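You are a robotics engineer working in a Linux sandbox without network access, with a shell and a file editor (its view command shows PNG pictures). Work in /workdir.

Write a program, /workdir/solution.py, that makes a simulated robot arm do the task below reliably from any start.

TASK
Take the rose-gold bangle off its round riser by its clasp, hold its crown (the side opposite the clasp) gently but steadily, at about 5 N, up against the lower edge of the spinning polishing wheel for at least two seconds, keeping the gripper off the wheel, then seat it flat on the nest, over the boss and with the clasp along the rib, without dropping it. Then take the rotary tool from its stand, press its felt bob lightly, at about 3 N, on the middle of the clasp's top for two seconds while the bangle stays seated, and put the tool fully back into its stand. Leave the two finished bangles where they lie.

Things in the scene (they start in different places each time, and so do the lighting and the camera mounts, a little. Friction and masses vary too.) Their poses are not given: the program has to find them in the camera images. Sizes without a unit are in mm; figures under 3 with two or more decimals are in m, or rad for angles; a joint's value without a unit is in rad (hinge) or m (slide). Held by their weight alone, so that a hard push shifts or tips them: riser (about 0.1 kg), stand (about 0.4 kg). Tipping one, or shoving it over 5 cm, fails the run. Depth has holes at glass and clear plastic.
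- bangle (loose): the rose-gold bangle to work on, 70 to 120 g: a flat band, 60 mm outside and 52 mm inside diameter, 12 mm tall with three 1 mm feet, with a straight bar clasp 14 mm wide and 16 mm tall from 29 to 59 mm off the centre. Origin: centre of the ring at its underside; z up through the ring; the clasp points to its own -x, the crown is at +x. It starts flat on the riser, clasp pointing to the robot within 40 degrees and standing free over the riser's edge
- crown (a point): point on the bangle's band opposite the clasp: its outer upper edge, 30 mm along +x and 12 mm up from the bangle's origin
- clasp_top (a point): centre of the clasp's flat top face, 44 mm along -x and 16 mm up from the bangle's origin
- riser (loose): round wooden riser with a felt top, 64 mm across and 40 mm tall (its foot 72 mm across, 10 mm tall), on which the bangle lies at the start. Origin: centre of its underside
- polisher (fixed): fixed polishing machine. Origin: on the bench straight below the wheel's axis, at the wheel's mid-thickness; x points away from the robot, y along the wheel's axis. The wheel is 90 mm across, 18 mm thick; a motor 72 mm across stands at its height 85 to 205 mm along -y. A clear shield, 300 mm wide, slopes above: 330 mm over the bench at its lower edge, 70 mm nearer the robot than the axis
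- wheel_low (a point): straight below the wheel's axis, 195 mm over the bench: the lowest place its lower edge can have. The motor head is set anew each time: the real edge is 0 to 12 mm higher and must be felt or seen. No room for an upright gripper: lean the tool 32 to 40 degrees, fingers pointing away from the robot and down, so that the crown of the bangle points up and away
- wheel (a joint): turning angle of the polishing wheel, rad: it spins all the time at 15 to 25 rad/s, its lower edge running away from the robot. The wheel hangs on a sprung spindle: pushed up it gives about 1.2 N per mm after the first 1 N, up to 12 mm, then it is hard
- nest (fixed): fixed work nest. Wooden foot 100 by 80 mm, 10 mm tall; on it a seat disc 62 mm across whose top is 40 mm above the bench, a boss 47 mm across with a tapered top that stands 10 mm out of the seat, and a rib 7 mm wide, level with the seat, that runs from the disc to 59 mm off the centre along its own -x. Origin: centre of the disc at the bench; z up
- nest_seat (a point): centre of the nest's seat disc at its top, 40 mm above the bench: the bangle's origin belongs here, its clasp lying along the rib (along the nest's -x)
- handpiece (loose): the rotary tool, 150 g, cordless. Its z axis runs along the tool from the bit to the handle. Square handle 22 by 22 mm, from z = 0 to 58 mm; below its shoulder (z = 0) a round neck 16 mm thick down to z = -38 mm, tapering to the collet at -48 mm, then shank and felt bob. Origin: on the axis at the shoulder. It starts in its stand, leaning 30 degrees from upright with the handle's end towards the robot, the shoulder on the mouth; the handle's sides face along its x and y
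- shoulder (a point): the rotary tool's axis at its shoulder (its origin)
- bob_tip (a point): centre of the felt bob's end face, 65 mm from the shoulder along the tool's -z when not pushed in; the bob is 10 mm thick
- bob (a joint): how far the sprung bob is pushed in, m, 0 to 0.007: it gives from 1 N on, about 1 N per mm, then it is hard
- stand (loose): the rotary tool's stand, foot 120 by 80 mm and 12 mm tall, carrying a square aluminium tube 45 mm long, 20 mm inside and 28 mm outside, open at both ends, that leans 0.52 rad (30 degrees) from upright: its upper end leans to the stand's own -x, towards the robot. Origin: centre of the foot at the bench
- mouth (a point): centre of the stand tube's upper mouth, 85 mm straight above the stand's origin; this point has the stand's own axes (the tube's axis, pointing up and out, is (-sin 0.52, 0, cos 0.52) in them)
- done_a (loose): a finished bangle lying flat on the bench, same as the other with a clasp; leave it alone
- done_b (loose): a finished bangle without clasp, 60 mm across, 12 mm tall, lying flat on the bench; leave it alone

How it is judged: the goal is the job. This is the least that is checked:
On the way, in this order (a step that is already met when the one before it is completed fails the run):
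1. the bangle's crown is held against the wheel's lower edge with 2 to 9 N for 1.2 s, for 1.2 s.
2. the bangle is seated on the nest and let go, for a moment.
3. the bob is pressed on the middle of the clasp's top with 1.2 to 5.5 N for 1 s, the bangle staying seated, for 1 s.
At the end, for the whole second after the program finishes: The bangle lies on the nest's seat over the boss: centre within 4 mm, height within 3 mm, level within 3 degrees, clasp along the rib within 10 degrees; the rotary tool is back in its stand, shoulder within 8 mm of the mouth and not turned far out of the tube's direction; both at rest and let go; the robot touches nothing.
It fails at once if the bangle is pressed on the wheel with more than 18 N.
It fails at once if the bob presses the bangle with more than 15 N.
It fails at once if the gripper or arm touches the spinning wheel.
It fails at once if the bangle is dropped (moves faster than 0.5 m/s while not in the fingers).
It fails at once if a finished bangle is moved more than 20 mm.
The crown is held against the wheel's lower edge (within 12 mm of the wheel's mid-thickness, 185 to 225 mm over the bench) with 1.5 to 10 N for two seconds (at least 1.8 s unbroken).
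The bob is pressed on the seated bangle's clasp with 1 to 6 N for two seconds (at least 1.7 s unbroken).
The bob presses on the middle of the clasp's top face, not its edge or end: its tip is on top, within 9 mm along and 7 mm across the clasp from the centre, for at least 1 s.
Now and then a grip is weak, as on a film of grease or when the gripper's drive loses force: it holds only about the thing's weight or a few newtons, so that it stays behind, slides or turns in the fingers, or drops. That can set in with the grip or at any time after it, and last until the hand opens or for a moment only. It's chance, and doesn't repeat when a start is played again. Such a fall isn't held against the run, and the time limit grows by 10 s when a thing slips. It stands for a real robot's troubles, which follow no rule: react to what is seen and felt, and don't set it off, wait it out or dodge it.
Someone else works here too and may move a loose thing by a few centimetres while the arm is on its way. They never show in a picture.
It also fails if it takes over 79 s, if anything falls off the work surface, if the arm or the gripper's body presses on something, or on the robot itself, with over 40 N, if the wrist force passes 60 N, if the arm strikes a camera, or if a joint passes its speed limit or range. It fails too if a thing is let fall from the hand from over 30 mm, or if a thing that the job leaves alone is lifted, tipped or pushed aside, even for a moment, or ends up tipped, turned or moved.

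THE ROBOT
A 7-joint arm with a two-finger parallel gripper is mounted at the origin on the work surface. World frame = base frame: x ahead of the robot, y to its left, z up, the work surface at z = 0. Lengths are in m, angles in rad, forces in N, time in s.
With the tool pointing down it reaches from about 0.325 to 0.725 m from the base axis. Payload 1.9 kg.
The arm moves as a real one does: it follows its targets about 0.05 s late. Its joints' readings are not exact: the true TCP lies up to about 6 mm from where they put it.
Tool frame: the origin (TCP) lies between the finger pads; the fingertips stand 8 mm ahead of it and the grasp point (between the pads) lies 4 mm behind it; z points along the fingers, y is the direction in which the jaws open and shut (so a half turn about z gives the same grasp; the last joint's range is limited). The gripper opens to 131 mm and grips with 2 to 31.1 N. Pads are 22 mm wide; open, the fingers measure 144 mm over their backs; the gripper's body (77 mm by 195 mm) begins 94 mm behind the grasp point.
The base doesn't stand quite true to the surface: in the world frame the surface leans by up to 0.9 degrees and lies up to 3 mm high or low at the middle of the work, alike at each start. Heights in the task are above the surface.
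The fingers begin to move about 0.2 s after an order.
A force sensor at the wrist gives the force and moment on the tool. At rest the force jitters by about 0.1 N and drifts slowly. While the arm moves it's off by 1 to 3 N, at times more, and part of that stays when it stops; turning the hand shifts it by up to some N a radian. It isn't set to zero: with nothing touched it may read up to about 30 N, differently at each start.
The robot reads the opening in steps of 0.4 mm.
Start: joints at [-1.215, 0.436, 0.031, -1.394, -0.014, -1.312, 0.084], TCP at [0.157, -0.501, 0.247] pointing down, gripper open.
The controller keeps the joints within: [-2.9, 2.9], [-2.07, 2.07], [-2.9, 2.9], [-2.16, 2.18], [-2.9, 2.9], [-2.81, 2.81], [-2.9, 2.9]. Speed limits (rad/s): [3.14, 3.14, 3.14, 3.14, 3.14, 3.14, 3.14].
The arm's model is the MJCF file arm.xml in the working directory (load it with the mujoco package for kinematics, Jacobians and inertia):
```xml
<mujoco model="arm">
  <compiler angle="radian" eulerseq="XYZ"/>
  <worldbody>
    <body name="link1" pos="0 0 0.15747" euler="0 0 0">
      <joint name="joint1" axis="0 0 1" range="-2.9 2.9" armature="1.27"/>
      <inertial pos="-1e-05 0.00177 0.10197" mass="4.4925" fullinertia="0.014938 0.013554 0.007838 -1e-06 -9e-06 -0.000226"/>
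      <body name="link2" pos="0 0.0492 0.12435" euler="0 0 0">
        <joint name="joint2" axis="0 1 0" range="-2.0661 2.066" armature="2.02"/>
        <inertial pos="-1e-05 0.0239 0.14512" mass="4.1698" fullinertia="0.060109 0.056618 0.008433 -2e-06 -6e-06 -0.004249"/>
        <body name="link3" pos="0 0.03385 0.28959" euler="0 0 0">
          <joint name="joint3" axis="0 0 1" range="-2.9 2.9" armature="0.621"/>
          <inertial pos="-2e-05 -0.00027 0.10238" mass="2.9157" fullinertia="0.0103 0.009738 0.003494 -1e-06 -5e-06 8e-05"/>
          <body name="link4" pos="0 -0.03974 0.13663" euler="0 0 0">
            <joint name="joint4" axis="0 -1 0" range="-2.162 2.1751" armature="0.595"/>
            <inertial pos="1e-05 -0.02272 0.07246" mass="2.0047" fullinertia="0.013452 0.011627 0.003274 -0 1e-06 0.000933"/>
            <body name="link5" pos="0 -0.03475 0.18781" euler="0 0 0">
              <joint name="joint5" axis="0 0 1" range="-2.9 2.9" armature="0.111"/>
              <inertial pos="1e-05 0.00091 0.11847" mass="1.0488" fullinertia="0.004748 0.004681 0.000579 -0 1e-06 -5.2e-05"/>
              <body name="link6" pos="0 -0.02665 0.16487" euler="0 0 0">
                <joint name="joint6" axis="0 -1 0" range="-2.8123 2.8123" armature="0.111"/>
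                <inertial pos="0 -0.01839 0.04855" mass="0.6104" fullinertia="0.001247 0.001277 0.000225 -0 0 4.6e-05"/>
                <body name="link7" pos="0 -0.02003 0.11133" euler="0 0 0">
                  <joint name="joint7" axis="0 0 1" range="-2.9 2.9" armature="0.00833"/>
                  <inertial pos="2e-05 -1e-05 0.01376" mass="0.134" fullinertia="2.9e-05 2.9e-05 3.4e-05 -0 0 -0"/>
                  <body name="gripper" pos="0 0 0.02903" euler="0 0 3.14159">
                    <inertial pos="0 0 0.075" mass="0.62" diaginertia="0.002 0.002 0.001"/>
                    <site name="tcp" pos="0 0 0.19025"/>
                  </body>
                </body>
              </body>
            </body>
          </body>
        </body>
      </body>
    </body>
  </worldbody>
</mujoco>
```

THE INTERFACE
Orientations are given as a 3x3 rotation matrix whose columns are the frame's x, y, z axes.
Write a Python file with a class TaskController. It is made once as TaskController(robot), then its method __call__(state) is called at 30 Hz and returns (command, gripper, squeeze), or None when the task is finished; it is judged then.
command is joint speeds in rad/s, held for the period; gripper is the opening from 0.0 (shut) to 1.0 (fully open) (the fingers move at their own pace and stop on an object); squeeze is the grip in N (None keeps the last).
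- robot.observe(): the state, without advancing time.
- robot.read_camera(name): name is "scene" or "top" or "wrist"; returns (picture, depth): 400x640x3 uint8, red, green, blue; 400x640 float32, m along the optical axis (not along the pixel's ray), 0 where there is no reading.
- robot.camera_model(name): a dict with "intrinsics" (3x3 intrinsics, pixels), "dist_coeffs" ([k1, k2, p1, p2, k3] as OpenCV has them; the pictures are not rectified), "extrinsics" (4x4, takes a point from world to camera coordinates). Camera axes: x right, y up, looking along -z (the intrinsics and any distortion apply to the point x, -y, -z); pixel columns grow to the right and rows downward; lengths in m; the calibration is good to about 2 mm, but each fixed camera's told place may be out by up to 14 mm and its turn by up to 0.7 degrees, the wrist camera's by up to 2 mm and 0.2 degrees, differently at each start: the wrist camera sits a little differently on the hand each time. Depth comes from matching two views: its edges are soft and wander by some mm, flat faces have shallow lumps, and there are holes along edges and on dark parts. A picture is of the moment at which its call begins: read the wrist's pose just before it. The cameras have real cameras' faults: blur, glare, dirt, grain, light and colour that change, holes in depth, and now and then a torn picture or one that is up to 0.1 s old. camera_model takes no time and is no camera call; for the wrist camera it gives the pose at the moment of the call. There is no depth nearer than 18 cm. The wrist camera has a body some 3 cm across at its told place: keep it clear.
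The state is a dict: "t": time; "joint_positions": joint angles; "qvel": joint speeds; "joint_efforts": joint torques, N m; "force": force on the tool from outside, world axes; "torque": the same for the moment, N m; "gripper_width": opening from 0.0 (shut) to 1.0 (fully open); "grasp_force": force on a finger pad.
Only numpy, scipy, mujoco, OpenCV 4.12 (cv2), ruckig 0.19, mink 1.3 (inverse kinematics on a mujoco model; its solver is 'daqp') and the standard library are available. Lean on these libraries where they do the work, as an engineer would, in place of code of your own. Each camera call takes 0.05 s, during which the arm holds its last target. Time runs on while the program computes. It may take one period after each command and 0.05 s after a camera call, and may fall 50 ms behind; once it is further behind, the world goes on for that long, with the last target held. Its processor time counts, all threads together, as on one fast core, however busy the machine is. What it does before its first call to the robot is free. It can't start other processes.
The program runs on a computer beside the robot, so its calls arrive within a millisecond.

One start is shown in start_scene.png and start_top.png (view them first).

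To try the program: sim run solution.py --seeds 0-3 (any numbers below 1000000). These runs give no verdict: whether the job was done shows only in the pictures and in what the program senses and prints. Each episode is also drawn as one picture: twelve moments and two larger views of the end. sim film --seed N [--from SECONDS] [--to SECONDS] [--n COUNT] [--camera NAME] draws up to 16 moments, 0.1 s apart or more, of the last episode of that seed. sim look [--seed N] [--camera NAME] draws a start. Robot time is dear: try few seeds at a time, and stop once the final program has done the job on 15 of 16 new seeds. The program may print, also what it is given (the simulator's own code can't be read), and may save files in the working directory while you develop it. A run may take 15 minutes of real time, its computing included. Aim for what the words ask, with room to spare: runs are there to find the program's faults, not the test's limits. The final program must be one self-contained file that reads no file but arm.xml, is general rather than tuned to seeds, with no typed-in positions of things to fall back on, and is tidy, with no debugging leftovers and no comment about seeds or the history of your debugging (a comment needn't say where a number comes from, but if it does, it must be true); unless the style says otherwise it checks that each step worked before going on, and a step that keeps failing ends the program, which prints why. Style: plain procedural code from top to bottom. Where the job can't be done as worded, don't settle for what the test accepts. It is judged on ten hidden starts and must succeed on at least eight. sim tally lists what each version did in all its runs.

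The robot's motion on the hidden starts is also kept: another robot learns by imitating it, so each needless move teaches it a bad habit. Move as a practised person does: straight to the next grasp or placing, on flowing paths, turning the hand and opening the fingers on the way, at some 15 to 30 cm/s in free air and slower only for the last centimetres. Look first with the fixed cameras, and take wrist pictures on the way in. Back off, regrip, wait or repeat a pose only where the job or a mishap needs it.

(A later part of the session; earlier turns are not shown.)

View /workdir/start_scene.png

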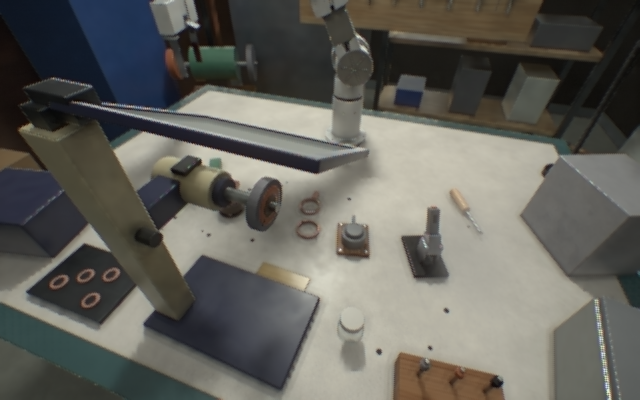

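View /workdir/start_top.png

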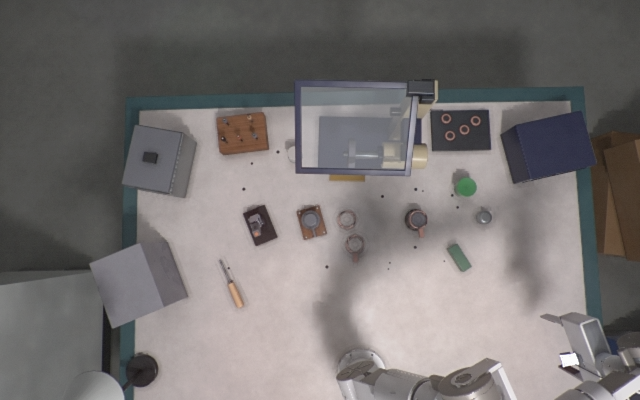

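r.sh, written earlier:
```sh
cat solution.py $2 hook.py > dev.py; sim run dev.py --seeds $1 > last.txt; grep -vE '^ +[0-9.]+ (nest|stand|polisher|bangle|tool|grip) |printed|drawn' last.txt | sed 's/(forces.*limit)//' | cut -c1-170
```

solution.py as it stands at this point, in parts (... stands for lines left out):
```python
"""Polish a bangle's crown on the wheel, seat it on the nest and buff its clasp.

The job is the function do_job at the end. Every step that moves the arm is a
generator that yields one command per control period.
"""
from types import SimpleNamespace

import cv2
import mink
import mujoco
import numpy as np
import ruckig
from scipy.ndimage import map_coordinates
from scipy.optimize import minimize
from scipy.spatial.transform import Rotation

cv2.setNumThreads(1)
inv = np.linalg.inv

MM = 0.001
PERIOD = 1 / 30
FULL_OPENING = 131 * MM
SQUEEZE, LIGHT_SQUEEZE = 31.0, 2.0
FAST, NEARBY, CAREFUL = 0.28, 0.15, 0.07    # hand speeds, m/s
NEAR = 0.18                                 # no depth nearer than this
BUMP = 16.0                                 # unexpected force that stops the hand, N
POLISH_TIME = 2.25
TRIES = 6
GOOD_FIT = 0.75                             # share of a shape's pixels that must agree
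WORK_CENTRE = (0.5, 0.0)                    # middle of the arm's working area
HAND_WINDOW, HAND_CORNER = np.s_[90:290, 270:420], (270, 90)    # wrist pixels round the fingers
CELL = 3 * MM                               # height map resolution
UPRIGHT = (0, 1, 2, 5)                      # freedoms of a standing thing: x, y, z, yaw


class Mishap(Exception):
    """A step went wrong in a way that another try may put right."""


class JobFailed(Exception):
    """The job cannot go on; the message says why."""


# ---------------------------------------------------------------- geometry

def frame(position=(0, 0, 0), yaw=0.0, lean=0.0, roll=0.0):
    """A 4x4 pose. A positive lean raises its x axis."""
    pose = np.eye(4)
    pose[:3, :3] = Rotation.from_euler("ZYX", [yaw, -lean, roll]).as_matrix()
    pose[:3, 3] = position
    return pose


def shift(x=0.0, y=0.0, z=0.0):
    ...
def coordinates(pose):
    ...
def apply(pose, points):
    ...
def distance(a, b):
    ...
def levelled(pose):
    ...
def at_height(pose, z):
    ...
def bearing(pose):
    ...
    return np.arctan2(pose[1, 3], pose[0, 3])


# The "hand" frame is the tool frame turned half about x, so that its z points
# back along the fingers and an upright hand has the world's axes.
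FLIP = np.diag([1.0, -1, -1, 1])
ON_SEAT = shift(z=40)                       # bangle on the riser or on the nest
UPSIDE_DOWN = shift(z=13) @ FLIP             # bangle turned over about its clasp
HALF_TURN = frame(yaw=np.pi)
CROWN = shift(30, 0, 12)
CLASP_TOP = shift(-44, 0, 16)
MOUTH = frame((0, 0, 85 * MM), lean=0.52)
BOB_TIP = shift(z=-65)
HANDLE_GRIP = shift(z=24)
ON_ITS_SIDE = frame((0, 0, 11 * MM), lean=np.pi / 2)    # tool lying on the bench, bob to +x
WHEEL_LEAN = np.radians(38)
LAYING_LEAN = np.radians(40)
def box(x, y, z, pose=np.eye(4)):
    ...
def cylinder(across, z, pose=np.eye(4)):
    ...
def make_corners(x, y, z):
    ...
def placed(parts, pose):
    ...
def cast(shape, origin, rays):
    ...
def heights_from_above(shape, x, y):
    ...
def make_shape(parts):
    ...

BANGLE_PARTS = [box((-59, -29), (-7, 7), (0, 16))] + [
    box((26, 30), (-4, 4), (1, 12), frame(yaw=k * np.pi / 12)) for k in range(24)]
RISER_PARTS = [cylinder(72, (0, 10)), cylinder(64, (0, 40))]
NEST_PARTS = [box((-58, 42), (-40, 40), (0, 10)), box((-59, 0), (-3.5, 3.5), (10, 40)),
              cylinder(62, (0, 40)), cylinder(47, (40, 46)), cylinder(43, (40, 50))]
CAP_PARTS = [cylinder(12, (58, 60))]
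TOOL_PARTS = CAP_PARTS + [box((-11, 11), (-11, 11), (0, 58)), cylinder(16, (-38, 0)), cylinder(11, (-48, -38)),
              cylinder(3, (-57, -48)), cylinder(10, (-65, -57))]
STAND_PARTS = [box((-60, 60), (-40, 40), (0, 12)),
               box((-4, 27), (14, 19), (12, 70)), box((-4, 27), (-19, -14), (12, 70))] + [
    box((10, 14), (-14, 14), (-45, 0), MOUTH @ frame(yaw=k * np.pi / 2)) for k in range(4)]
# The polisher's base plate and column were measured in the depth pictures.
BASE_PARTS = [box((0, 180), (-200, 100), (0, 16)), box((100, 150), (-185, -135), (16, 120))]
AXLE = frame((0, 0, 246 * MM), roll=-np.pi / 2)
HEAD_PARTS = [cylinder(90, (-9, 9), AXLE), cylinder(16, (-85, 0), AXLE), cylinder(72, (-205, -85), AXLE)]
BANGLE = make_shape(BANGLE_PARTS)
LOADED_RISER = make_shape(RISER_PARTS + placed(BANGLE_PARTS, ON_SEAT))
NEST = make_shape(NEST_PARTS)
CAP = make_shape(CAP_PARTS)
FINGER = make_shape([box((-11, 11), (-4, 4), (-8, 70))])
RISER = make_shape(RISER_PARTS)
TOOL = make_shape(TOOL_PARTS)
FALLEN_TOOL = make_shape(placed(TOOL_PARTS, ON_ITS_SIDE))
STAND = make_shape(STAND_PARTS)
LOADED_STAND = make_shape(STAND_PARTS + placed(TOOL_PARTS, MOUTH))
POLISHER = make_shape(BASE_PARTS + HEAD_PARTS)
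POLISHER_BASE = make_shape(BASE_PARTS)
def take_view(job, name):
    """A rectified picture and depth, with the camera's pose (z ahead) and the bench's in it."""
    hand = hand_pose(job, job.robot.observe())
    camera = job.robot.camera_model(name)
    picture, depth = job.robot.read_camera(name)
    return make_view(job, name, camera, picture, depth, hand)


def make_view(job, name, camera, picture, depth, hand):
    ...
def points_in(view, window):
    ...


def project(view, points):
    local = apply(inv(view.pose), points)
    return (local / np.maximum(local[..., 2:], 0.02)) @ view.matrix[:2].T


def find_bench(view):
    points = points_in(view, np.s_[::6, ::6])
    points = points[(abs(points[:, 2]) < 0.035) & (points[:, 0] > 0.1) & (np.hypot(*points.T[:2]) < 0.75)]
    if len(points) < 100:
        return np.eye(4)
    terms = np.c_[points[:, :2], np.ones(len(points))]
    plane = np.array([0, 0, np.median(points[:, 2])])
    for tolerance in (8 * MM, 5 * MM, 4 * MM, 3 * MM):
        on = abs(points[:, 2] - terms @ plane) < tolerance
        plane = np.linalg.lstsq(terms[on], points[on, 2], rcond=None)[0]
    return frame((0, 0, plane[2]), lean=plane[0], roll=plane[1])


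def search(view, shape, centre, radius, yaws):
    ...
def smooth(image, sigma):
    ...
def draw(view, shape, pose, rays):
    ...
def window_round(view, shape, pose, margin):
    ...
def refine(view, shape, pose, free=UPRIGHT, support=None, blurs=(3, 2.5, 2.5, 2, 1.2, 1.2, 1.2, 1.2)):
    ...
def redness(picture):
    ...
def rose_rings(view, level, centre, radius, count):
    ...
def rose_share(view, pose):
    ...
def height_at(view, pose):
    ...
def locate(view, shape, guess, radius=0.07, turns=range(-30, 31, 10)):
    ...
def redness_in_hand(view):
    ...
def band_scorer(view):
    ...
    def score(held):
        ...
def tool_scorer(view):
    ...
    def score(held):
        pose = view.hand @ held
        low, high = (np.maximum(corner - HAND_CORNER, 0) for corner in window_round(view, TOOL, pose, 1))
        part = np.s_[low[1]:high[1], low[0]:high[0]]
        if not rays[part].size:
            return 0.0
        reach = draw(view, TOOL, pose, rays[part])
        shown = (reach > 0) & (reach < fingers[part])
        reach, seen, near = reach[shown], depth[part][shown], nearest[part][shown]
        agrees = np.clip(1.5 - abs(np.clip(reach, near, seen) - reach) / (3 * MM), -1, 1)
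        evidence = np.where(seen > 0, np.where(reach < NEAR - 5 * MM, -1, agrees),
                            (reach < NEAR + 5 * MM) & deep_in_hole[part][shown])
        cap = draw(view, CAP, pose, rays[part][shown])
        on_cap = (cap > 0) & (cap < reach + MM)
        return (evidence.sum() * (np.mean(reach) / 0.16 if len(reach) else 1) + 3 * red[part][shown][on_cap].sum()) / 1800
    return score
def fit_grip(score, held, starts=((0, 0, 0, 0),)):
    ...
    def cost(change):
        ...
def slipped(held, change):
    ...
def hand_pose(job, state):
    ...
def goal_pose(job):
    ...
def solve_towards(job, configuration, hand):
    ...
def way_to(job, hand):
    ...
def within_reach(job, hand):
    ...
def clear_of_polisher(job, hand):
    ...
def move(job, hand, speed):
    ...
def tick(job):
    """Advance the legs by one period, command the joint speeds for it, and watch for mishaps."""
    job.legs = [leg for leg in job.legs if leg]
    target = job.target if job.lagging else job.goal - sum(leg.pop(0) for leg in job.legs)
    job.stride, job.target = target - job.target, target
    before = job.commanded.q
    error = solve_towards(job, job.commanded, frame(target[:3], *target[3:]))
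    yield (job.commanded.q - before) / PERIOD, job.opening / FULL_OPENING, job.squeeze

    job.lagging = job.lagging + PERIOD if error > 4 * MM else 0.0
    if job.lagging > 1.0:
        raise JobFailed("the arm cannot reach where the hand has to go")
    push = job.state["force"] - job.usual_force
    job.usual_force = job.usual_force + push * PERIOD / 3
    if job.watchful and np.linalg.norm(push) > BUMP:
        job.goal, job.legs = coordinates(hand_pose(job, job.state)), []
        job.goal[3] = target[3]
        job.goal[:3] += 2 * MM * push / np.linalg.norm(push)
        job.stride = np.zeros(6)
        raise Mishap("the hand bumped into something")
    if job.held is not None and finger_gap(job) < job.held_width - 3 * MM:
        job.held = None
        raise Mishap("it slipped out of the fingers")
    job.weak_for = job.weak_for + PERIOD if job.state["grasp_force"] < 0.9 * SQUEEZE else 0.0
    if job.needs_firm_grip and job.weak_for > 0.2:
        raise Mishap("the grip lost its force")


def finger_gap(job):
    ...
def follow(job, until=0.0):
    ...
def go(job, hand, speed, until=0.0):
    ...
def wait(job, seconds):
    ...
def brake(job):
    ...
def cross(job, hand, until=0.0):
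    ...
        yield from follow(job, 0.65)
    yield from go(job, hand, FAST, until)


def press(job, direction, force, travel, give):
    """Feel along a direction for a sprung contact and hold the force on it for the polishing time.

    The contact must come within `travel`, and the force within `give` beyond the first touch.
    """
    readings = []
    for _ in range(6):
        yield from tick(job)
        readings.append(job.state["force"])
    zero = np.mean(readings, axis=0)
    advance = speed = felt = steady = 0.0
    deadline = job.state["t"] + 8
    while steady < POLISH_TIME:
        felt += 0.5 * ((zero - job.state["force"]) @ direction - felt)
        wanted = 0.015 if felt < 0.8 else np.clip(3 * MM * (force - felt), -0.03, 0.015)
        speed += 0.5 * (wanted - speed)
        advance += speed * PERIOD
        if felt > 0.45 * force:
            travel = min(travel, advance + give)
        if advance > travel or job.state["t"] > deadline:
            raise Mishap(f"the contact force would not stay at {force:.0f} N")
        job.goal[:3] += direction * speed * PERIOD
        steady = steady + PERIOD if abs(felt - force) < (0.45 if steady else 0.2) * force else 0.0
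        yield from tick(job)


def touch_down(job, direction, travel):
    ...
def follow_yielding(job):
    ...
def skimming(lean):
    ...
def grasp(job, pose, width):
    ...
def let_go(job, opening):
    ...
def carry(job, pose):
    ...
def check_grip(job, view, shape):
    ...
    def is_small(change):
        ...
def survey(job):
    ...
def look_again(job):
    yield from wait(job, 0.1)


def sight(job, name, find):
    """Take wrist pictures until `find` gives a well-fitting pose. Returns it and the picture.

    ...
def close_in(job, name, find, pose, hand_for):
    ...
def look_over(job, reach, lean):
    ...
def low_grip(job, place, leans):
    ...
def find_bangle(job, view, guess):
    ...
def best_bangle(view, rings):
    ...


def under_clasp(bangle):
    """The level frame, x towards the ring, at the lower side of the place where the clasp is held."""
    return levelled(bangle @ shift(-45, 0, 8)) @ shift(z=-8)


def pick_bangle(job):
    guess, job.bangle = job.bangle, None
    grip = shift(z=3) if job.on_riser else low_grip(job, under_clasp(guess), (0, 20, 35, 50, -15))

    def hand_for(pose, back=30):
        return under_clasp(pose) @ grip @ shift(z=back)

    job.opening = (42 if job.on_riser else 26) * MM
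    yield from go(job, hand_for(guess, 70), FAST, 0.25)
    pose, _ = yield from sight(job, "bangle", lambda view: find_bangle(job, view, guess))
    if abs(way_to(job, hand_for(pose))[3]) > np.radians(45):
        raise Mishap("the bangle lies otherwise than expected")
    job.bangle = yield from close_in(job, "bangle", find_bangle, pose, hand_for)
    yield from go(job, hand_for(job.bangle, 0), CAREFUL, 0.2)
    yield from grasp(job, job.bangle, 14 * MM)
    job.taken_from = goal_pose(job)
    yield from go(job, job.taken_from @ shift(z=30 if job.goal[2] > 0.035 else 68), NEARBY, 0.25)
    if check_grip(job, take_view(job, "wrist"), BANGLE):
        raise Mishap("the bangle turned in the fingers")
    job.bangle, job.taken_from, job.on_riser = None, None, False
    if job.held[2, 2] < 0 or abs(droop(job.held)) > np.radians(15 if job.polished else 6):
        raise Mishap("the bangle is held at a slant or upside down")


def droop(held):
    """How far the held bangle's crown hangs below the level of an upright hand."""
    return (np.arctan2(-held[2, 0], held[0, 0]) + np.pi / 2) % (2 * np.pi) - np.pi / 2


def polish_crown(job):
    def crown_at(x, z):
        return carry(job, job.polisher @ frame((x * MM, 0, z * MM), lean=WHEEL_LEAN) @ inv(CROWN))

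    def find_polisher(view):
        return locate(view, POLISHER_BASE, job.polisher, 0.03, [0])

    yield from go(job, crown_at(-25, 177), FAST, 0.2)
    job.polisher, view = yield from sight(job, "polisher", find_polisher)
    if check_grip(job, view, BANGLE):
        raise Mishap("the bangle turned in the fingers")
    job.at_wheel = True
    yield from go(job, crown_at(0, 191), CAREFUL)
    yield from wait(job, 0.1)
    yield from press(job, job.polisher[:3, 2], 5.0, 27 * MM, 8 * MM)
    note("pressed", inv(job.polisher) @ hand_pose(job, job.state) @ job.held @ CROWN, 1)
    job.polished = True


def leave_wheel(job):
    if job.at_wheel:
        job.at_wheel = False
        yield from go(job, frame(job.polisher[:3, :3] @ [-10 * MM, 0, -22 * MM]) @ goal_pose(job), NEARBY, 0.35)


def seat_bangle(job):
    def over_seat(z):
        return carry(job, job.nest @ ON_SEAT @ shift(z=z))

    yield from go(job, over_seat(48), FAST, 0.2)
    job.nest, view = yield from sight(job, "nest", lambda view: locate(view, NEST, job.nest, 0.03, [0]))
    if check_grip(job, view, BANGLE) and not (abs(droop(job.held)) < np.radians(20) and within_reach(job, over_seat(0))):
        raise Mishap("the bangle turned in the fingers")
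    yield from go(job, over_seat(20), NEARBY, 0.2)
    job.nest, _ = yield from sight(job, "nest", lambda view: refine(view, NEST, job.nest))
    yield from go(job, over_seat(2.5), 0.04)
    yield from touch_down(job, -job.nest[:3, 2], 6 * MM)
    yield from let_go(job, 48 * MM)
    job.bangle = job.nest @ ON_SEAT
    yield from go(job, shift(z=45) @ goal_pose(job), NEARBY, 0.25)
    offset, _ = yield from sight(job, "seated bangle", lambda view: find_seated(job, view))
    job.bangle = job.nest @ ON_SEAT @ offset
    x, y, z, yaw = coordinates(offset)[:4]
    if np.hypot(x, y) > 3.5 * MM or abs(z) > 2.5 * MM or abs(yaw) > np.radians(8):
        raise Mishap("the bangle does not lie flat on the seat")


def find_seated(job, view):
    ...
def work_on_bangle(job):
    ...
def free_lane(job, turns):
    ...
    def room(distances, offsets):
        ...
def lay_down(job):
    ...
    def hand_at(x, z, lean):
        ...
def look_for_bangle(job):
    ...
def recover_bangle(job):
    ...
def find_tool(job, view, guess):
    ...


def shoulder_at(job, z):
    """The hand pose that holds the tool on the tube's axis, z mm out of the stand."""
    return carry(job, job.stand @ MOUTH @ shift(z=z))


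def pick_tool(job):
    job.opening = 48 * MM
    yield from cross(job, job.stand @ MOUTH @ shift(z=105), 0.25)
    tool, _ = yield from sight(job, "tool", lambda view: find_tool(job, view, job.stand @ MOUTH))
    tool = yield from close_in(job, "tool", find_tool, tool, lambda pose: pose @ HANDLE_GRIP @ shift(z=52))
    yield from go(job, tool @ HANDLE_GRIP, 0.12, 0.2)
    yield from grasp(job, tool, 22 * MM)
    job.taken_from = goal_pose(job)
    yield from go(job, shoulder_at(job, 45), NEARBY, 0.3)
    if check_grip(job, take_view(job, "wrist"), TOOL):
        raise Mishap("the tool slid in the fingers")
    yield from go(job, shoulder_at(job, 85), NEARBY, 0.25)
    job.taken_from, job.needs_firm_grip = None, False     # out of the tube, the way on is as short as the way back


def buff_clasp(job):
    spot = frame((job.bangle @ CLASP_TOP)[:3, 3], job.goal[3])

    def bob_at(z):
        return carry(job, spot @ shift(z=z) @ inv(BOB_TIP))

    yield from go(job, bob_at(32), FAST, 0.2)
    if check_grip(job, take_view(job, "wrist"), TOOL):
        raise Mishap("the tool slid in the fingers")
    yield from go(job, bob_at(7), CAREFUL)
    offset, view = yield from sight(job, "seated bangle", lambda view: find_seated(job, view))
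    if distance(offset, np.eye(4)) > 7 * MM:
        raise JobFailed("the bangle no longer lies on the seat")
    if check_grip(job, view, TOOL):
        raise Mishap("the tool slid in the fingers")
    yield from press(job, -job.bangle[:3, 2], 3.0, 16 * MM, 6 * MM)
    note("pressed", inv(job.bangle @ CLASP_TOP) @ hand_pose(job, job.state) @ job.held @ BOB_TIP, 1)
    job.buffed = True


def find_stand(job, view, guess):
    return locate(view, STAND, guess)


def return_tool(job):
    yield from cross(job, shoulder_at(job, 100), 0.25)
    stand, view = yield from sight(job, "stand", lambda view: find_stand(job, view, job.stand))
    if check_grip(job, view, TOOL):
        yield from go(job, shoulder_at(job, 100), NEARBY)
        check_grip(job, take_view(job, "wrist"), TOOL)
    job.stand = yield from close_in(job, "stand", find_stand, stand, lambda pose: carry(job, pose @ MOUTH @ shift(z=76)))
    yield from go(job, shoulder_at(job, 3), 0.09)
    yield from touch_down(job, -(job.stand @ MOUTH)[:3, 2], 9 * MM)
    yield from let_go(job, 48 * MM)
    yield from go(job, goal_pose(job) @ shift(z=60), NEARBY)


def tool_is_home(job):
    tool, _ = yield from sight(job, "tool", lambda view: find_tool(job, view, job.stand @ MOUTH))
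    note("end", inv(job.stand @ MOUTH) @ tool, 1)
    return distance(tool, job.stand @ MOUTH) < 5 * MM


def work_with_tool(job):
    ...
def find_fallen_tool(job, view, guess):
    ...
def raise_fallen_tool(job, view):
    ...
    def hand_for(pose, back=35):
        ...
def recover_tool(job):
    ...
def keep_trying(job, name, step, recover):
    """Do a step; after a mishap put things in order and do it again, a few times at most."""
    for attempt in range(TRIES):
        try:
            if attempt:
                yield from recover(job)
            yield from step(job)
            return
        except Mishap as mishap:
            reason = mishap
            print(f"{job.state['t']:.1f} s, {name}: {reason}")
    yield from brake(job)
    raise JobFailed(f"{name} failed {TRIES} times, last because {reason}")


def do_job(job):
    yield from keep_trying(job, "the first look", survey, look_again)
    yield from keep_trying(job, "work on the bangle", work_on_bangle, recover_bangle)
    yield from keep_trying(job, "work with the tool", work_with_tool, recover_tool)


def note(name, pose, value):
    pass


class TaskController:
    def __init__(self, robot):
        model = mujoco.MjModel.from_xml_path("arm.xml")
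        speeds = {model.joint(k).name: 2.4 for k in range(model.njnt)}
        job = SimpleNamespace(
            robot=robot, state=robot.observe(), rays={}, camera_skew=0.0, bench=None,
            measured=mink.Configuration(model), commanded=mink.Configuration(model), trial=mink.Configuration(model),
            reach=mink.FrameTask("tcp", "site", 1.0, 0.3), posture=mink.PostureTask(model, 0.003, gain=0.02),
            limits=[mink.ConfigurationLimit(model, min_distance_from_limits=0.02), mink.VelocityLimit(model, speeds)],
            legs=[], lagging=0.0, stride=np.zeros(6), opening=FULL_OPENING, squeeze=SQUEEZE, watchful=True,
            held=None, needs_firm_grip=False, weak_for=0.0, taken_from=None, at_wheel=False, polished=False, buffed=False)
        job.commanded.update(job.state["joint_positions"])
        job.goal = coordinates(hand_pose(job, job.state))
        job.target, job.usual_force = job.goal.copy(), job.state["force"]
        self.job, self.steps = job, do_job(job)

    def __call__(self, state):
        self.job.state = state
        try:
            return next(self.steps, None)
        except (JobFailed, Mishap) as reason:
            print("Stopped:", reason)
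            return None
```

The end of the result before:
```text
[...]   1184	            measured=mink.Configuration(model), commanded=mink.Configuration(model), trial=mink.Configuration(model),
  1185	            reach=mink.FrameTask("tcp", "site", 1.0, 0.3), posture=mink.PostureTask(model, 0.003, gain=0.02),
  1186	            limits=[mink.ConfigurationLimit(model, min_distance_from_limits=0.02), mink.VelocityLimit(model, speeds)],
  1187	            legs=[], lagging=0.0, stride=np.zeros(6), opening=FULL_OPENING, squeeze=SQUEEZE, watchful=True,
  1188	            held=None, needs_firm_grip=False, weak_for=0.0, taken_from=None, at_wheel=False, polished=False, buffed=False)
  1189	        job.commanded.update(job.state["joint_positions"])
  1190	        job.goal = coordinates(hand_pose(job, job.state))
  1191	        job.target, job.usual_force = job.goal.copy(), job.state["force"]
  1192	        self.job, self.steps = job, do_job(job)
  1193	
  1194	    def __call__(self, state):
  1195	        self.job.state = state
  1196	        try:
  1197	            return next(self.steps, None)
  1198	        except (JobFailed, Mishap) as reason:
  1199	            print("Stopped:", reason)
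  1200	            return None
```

```bash
cd /workdir && sed -n 305,337p solution.py; cat hook.py; cat r.sh; sim tally | tail -30
```

```text
    behind = np.minimum(cv2.dilate(smooth(depth, 0.8) / np.maximum(smooth(valid, 0.8), 1e-3), np.ones((7, 7))),
                        over_bench[2, 3] / np.maximum(-rays @ over_bench[2, :3], 0.01))
    fixed = draw(view, *support, rays) if support else np.zeros_like(depth)
    behind = np.where(fixed > 0, fixed, behind)
    free = list(free)
    for sigma in blurs:
        camera = inv(pose) @ view.pose
        reach = draw(view, shape, pose, rays)
        reach[(fixed > 0) & (fixed < reach)] = -1
        cover = smooth(reach > 0, np.hypot(sigma, 1))
        use = (cover > 0.03) & valid
        if use.sum() < 60:
            return pose, 0.0
        drawn = smooth(np.where(reach > 0, reach, behind), 1 / step)
        error = smooth(valid * (depth - drawn), sigma)[use] / smooth(valid, sigma)[use]
        dv, du = (slope[use] for slope in np.gradient(smooth(drawn, sigma)))
        front = smooth(np.maximum(reach, 0), np.hypot(sigma, 1))[use] / cover[use]
        ray = rays[use]
        pull = np.c_[-du, -dv, du * ray[:, 0] + dv * ray[:, 1]] * (view.matrix[0, 0] / step / front)[:, None]
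        pull[:, 2] += cover[use]
        pull = pull @ camera[:3, :3].T
        spread = view.noise + 0.6 * np.hypot(du, dv)
        jacobian = np.c_[pull, np.cross(apply(camera, ray * front[:, None]), pull)][:, free] / spread[:, None]
        misfit = error / spread
        weighted = jacobian.T / (1 + (misfit / (1.2 * sigma)) ** 2) ** 1.5
        damping = np.diag(np.repeat([1e5, 1e2], 3)[free])
        twist = np.zeros(6)
        twist[free] = np.linalg.solve(weighted @ jacobian + damping, weighted @ misfit)
        pose = pose @ frame(twist[:3], twist[5], -twist[4], twist[3])
    if apply(inv(view.bench) @ pose, shape.corners)[:, 2].min() < -7 * MM:
        return pose, 0.0
    return pose, float(np.mean(np.maximum(1 - (misfit / 3.5) ** 2, 0)))


# ---- development hook
import pickle, traceback
_L=SimpleNamespace(log=[],pics=[],notes=[],job=None)
def note(name,pose,value=0):
    c=coordinates(pose);s='%5.2f %-9s [%6.1f %6.1f %6.1f | %5.1f %5.1f %5.1f] %s'%(_L.job.state['t'],name,*(c[:3]*1000),*np.degrees(c[3:]),round(float(value),4));print(s);_L.notes.append(s)
_mv=make_view
def make_view(job,name,camera,picture,depth,hand):
    _L.pics.append((job.state['t'],name,camera,picture,depth,hand));return _mv(job,name,camera,picture,depth,hand)
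_TC=TaskController
class TaskController(_TC):
    def __call__(self,state):
        _L.job=self.job
        try: o=_TC.__call__(self,state)
        except Exception: traceback.print_exc();o=None
        _L.log.append((state,self.job.goal.copy(),getattr(self.job,'target',None),self.job.opening))
        if o is None:
            k='data/r%d.pkl'%int(abs(_L.log[0][0]['force'][0])*1000);print(k);pickle.dump((_L.log,_L.pics,_L.notes),open(k,'wb'))
        return o
_call=TaskController.__call__
def _c(self,state):
    o=_call(self,state);j=self.job;g=state['grasp_force']
    weak=j.held is not None and j.squeeze>30 and g<29.5
    if weak!=getattr(self,'weak',False): print('%.2f SAG'%state['t'],weak,round(g,1))
    self.weak=weak
    return o
TaskController.__call__=_c
cat solution.py $2 hook.py > dev.py; sim run dev.py --seeds $1 > last.txt; grep -vE '^ +[0-9.]+ (bangle|nest|stand|polisher|tool|grip|finished|seated bangle) |printed|drawn' last.txt | sed 's/(forces.*limit)//' | cut -c1-170
versions 1-12: 32 runs
version 13, dev.py: 1 runs, on seeds 14; peak wrist force 7 N, highest fall 0 mm, largest shift of a thing to be left alone 0 mm
version 14, dev.py: 1 runs, on seeds 16; peak wrist force 7 N, highest fall 44 mm, largest shift of a thing to be left alone 2 mm
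version 15, dev.py: 1 runs, on seeds 17; peak wrist force 7 N, highest fall 98 mm, largest shift of a thing to be left alone 0 mm
version 16, dev.py: 1 runs, on seeds 18; peak wrist force 6 N, highest fall 0 mm, largest shift of a thing to be left alone 0 mm
version 17, dev.py: 1 runs, on seeds 19; peak wrist force 18 N, highest fall 64 mm, largest shift of a thing to be left alone 17 mm
version 18, dev.py: 1 runs, on seeds 20; peak wrist force 7 N, highest fall 9 mm, largest shift of a thing to be left alone 0 mm
version 19, dev.py: 1 runs, on seeds 21; peak wrist force 7 N, highest fall 0 mm, largest shift of a thing to be left alone 0 mm
version 20, dev.py: 1 runs, on seeds 22; peak wrist force 7 N, highest fall 73 mm, largest shift of a thing to be left alone 0 mm
version 21, dev.py: 1 runs, on seeds 23; peak wrist force 7 N, highest fall 2 mm, largest shift of a thing to be left alone 0 mm
version 22, dev.py: 2 runs, on seeds 24-25; peak wrist force 8 N, highest fall 0 mm, largest shift of a thing to be left alone 0 mm
version 23, dev.py: 1 runs, on seeds 26; peak wrist force 6 N, highest fall 0 mm, largest shift of a thing to be left alone 0 mm
version 24, dev.py: 1 runs, on seeds 19; peak wrist force 7 N, highest fall 56 mm, largest shift of a thing to be left alone 0 mm
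The program as it stands hasn't run.
```

```bash
cd /workdir && python - <<'E'
import glob,pickle
for f in sorted(glob.glob('data/r*.pkl'))[:30]:
    n=pickle.load(open(f,'rb'))[2]
    print(' | '.join(s[6:32] for s in n[:6] if 'finished' not in s))
E
```

```text
nest      [ 502.3  153.8   | stand     [ 506.5  320.3   | polisher  [ 675.1   35.2   | riser     [ 452.0 -140.0   | bangle    [ 459.1 -155.5   | bangle    [ 459.0 -156.2  
nest      [ 449.1  185.8   | stand     [ 492.7  338.4   | polisher  [ 661.5   -2.2   | bangle    [ 457.5 -141.5  
nest      [ 473.4  177.4   | stand     [ 521.4  343.2   | polisher  [ 673.6   35.3   | bangle    [ 459.0 -198.5   | bangle    [ 458.6 -190.1   | bangle    [ 458.4 -190.2  
nest      [ 499.7  140.8   | stand     [ 486.0  343.3   | polisher  [ 670.6   22.9   | bangle    [ 441.0 -161.0  
nest      [ 514.1  181.5   | stand     [ 509.6  345.1   | polisher  [ 687.1   22.2   | bangle    [ 454.5 -194.0   | bangle    [ 460.8 -193.5   | bangle    [ 461.2 -193.2  
nest      [ 473.7  184.3   | stand     [ 483.7  360.3   | polisher  [ 679.1   32.3   | bangle    [ 510.0 -173.0  
nest      [ 470.2  170.5   | stand     [ 514.2  352.8   | polisher  [ 666.9   37.8   | bangle    [ 490.5 -219.5   | bangle    [ 492.2 -223.5   | bangle    [ 492.5 -224.0  
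nest      [ 499.1  192.1   | stand     [ 521.5  328.6   | polisher  [ 689.6  -14.1   | bangle    [ 442.5 -165.5   | bangle    [ 440.6 -167.6   | bangle    [ 441.0 -167.3  
nest      [ 485.7  168.3   | stand     [ 508.8  341.3   | polisher  [ 654.6   -8.5   | bangle    [ 492.0 -209.0   | bangle    [ 481.8 -209.7   | bangle    [ 481.9 -209.7  
nest      [ 470.2  162.7   | stand     [ 530.4  325.2   | polisher  [ 661.8   37.8   | bangle    [ 447.0 -162.5   | bangle    [ 449.1 -171.3   | bangle    [ 449.3 -171.8  
nest      [ 479.3  180.4   | stand     [ 493.9  352.9   | polisher  [ 659.0   39.0   | bangle    [ 495.0 -147.5  
nest      [ 457.2  158.1   | stand     [ 472.5  338.4   | polisher  [ 651.6  -19.0   | bangle    [ 495.0 -162.5  
nest      [ 486.4  178.9   | stand     [ 512.4  353.0   | polisher  [ 654.7  -19.5   | bangle    [ 457.5 -203.0   | bangle    [ 461.0 -186.4   | bangle    [ 460.7 -186.8  
nest      [ 443.0  174.7   | stand     [ 499.5  326.6   | polisher  [ 666.9  -24.2   | riser     [ 500.0 -174.0   | bangle    [ 495.5 -174.3   | bangle    [ 495.7 -174.6  
nest      [ 491.9  194.7   | stand     [ 506.5  331.9   | polisher  [ 676.7  -14.1   | bangle    [ 505.5 -156.5   | bangle    [ 495.0 -157.4   | bangle    [ 494.9 -157.3  
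nest      [ 515.7  182.5   | stand     [ 495.8  360.9   | polisher  [ 679.2   -8.9   | bangle    [ 471.0 -180.5   | bangle    [ 474.6 -172.0   | bangle    [ 474.5 -172.7  
nest      [ 504.3  192.2   | stand     [ 517.4  352.9   | polisher  [ 666.7   19.4   | bangle    [ 469.5 -167.0  
nest      [ 481.3  159.3   | stand     [ 520.1  339.6   | polisher  [ 669.4  -12.5   | bangle    [ 448.5 -170.0  
nest      [ 492.8  197.1   | stand     [ 490.4  343.1   | polisher  [ 674.2    0.9   | bangle    [ 424.5 -168.5  
nest      [ 463.5  180.5   | stand     [ 489.6  362.9   | polisher  [ 680.0    5.8   | bangle    [ 507.0 -182.0  
nest      [ 487.8  166.4   | stand     [ 506.3  375.0   | polisher  [ 679.6   -5.1   | bangle    [ 466.5 -153.5  
nest      [ 454.3  136.8   | stand     [ 492.8  351.1   | polisher  [ 646.8  -12.3   | bangle    [ 481.5 -222.5   | bangle    [ 495.4 -219.7   | bangle    [ 495.7 -220.0  
nest      [ 489.8  144.0   | stand     [ 514.5  322.4   | polisher  [ 647.0  -45.4   | bangle    [ 430.5 -149.0  
nest      [ 453.1  137.9   | stand     [ 480.2  325.2   | polisher  [ 659.3  -10.9   | bangle    [ 433.5 -230.0  
nest      [ 493.3  188.9   | stand     [ 521.3  320.5   | polisher  [ 683.0    2.3   | bangle    [ 448.5 -155.0   | bangle    [ 457.7 -159.2   | bangle    [ 457.8 -159.1  
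nest      [ 518.2  185.8   | stand     [ 516.0  312.7   | polisher  [ 692.2  -24.0   | bangle    [ 441.0 -183.5  
nest      [ 469.4  159.6   | stand     [ 506.6  351.7   | polisher  [ 668.5   14.0   | bangle    [ 483.0 -218.0
```

```bash
cd /workdir && python - <<'E'
import re
s=open('v3.py').read()
s=s.replace("def note(name, pose, value):\n    pass\n\n\n","")
s="".join(l for l in s.splitlines(True) if not re.match(r"\s*(for ring in job.finished: )?note\(",l))
def rep(a,b):
    global s
    assert s.count(a)==1,(s.count(a),a)
    s=s.replace(a,b)
rep('''The job is the function do_job at the end. Every step that moves the arm is a
generator that yields one command per control period.
''','''The job is the function do_job at the end. Every step that moves the arm is a
generator that yields one command per control period. What is known about the
scene and the arm is kept in the namespace `job`. Poses are 4x4 matrices.
''')
rep('''SQUEEZE, LIGHT_SQUEEZE = 31.0, 2.0
''','''SQUEEZE, LIGHT_SQUEEZE = 31.0, 2.0          # grips, N: one that holds, one that lets a thing pivot
''')
rep('''POLISH_TIME = 2.25
TRIES = 6
GOOD_FIT = 0.75                             # share of a shape's pixels that must agree
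''','''WHEEL_FORCE, BOB_FORCE = 5.0, 3.0           # N
POLISH_TIME = 2.25                          # time for which either force is held, s
TRIES = 6
GOOD_FIT = 0.75                             # least agreement, 0 to 1, of a shape with the depth picture
''')
rep("UPSIDE_DOWN = shift(z=13) @ FLIP             #","UPSIDE_DOWN = shift(z=13) @ FLIP            #")
rep('''TOOL_PARTS = CAP_PARTS + [box((-11, 11), (-11, 11), (0, 58)), cylinder(16, (-38, 0)), cylinder(11, (-48, -38)),
              cylinder(3, (-57, -48)), cylinder(10, (-65, -57))]''','''TOOL_PARTS = CAP_PARTS + [box((-11, 11), (-11, 11), (0, 58)), cylinder(16, (-38, 0)),
                          cylinder(11, (-48, -38)), cylinder(3, (-57, -48)), cylinder(10, (-65, -57))]''')
rep('''    picture, depth = job.robot.read_camera(name)
    return make_view(job, name, camera, picture, depth, hand)


def make_view(job, name, camera, picture, depth, hand):
''','''    picture, depth = job.robot.read_camera(name)
''')
rep('''def find_bench(view):
''','''def find_bench(view):
    """The pose of the bench's plane as this camera sees it."""
''')
rep('''        return (evidence.sum() * (np.mean(reach) / 0.16 if len(reach) else 1) + 3 * red[part][shown][on_cap].sum()) / 1800
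''','''        farness = np.mean(reach) / 0.16 if len(reach) else 1
        return (farness * evidence.sum() + 3 * red[part][shown][on_cap].sum()) / 1800
''')
rep('''    """Advance the legs by one period, command the joint speeds for it, and watch for mishaps."""
''','''    """Advance the legs by one period (unless the arm lags), command the joint speeds, and watch for mishaps."""
''')
rep('''    The contact must come within `travel`, and the force within `give` beyond the first touch.
''','''    The contact must come within `travel`, and the force within `give` beyond the first touch.
    Returns the forces felt while it was held.
''')
rep('''    advance = speed = felt = steady = 0.0
    deadline = job.state["t"] + 8
    while steady < POLISH_TIME:
''','''    advance = speed = felt = 0.0
    steady = []
    deadline = job.state["t"] + 8
    while len(steady) * PERIOD < POLISH_TIME:
''')
rep('''        steady = steady + PERIOD if abs(felt - force) < (0.45 if steady else 0.2) * force else 0.0
        yield from tick(job)
''','''        steady = steady + [felt] if abs(felt - force) < (0.45 if steady else 0.2) * force else []
        yield from tick(job)
    return steady
''')
rep('''class JobFailed(Exception):
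    """The job cannot go on; the message says why."""

''','''class JobFailed(Exception):
    """The job cannot go on; the message says why."""


def report(job, text):
    print(f"{job.state['t']:5.1f} s  {text}")

''')
rep('''    yield from press(job, job.polisher[:3, 2], 5.0, 27 * MM, 8 * MM)
''','''    forces = yield from press(job, job.polisher[:3, 2], WHEEL_FORCE, 27 * MM, 8 * MM)
    report(job, f"crown polished with {min(forces):.1f} to {max(forces):.1f} N")
''')
rep('''    yield from press(job, -job.bangle[:3, 2], 3.0, 16 * MM, 6 * MM)
''','''    forces = yield from press(job, -job.bangle[:3, 2], BOB_FORCE, 16 * MM, 6 * MM)
    report(job, f"clasp buffed with {min(forces):.1f} to {max(forces):.1f} N")
''')
rep('''        raise Mishap("the bangle does not lie flat on the seat")
''','''        raise Mishap("the bangle does not lie flat on the seat")
    report(job, f"bangle seated, {np.hypot(x, y) / MM:.1f} mm and {abs(np.degrees(yaw)):.1f} degrees off")
''')
rep('''    return distance(tool, job.stand @ MOUTH) < 5 * MM
''','''    gap = distance(tool, job.stand @ MOUTH)
    report(job, f"tool's shoulder {gap / MM:.1f} mm from the stand's mouth")
    return gap < 5 * MM
''')
rep('''            print(f"{job.state['t']:.1f} s, {name}: {reason}")''','''            report(job, f"{name}: {reason}")''')
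rep('''            print("Stopped:", reason)''','''            report(self.job, f"stopped: {reason}")''')
rep('''work_with_tool, recover_tool)
''','''work_with_tool, recover_tool)
    report(job, "job done")
''')
rep('''    yield from wait(job, 0.1)


def sight(''','''    yield from wait(job, 0.1)


# ---------------------------------------------------------------- approaching a thing

def sight(''')
rep('''    if check_grip(job, view, BANGLE) and not (abs(droop(job.held)) < np.radians(20) and within_reach(job, over_seat(0))):
        raise Mishap("the bangle turned in the fingers")
''','''    if check_grip(job, view, BANGLE):
        if abs(droop(job.held)) > np.radians(20) or not within_reach(job, over_seat(0)):
            raise Mishap("the bangle turned in the fingers")
''')
rep('''    job.stand = yield from close_in(job, "stand", find_stand, stand, lambda pose: carry(job, pose @ MOUTH @ shift(z=76)))
''','''    job.stand = yield from close_in(job, "stand", find_stand, stand,
                                    lambda pose: carry(job, pose @ MOUTH @ shift(z=76)))
''')
rep('''            held=None, needs_firm_grip=False, weak_for=0.0, taken_from=None, at_wheel=False, polished=False, buffed=False)
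''','''            held=None, needs_firm_grip=False, weak_for=0.0, taken_from=None,
            at_wheel=False, polished=False, buffed=False)
''')
rep('''def pick_bangle(job):
''','''def pick_bangle(job):
    """Take the bangle by its clasp, lift it and check how it sits in the fingers."""
''')
rep('''def polish_crown(job):
''','''def polish_crown(job):
    """Bring the crown under the wheel with the hand leaning, and press it up against the edge."""
''')
rep('''def seat_bangle(job):
''','''def seat_bangle(job):
    """Lower the bangle over the boss, let go, and check that it lies flat."""
''')
rep('''def pick_tool(job):
''','''def pick_tool(job):
    """Take the tool by its handle and draw it out along the tube."""
''')
rep('''def buff_clasp(job):
''','''def buff_clasp(job):
    """Hold the tool upright and press its bob on the middle of the clasp."""
''')
rep('''def return_tool(job):
''','''def return_tool(job):
    """Slide the tool down the tube until its shoulder rests on the mouth, and let go."""
''')
open('solution.py','w').write(s)
E
grep -n "note" solution.py; awk 'length>120{print FILENAME": "FNR": "length}' solution.py
python -m pyflakes solution.py 2>&1 | head; python - <<'E'
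import ast,re
s=open('/workdir/solution.py').read()
t=ast.parse(s)
names=[n.name for n in t.body if isinstance(n,(ast.FunctionDef,ast.ClassDef))]+[x.id for n in t.body if isinstance(n,ast.Assign) for tg in n.targets for x in ast.walk(tg) if isinstance(x,ast.Name)]
print([n for n in names if len(re.findall(r'\b'+n+r'\b',s))<2])
E
sim run solution.py --seeds 100-103
```

```text
1010:    """The pose and fit of the tool in its stand; notes where the stand is."""
['TaskController']
seed 100: ran (41.07 s, 0.35 s of it while the program computed)
  peaks (forces smoothed over 0.04 s; joint_speed as a share of its limit): {'wrist_N': 7.0, 'joint_speed': 0.55}
  printed:
      8.4 s  work on the bangle: the contact force would not stay at 5 N
     23.4 s  crown polished with 4.2 to 5.6 N
     27.1 s  bangle seated, 0.4 mm and 1.8 degrees off
     35.6 s  clasp buffed with 2.5 to 3.4 N
     39.7 s  tool's shoulder 1.9 mm from the stand's mouth
     39.7 s  job done
seed 101: ran (27.78 s, 0.47 s of it while the program computed)
  peaks (forces smoothed over 0.04 s; joint_speed as a share of its limit): {'wrist_N': 6.63, 'joint_speed': 0.4}
  printed:
     10.1 s  crown polished with 4.2 to 5.9 N
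     14.1 s  bangle seated, 0.3 mm and 0.8 degrees off
     22.4 s  clasp buffed with 2.6 to 3.4 N
     26.4 s  tool's shoulder 1.9 mm from the stand's mouth
     26.4 s  job done
seed 102: ran (28.16 s, 0.41 s of it while the program computed)
  peaks (forces smoothed over 0.04 s; joint_speed as a share of its limit): {'wrist_N': 6.83, 'joint_speed': 0.46}
  printed:
     10.6 s  crown polished with 4.2 to 5.6 N
     14.4 s  bangle seated, 0.3 mm and 0.1 degrees off
     22.8 s  clasp buffed with 2.6 to 3.4 N
     26.8 s  tool's shoulder 1.9 mm from the stand's mouth
     26.8 s  job done
seed 103: ran (28.66 s, 0.38 s of it while the program computed)
  peaks (forces smoothed over 0.04 s; joint_speed as a share of its limit): {'wrist_N': 7.11, 'joint_speed': 0.4}
  printed:
     10.7 s  crown polished with 4.2 to 6.1 N
     14.4 s  bangle seated, 0.5 mm and 0.4 degrees off
     23.1 s  clasp buffed with 2.4 to 3.5 N
     27.3 s  tool's shoulder 1.7 mm from the stand's mouth
     27.3 s  job done
seed 100 drawn, picture: /workdir/pics/film_49_100.png
seed 101 drawn, picture: /workdir/pics/film_49_101.png
seed 102 drawn, picture: /workdir/pics/film_49_102.png
seed 103 drawn, picture: /workdir/pics/film_49_103.png
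4 run
```

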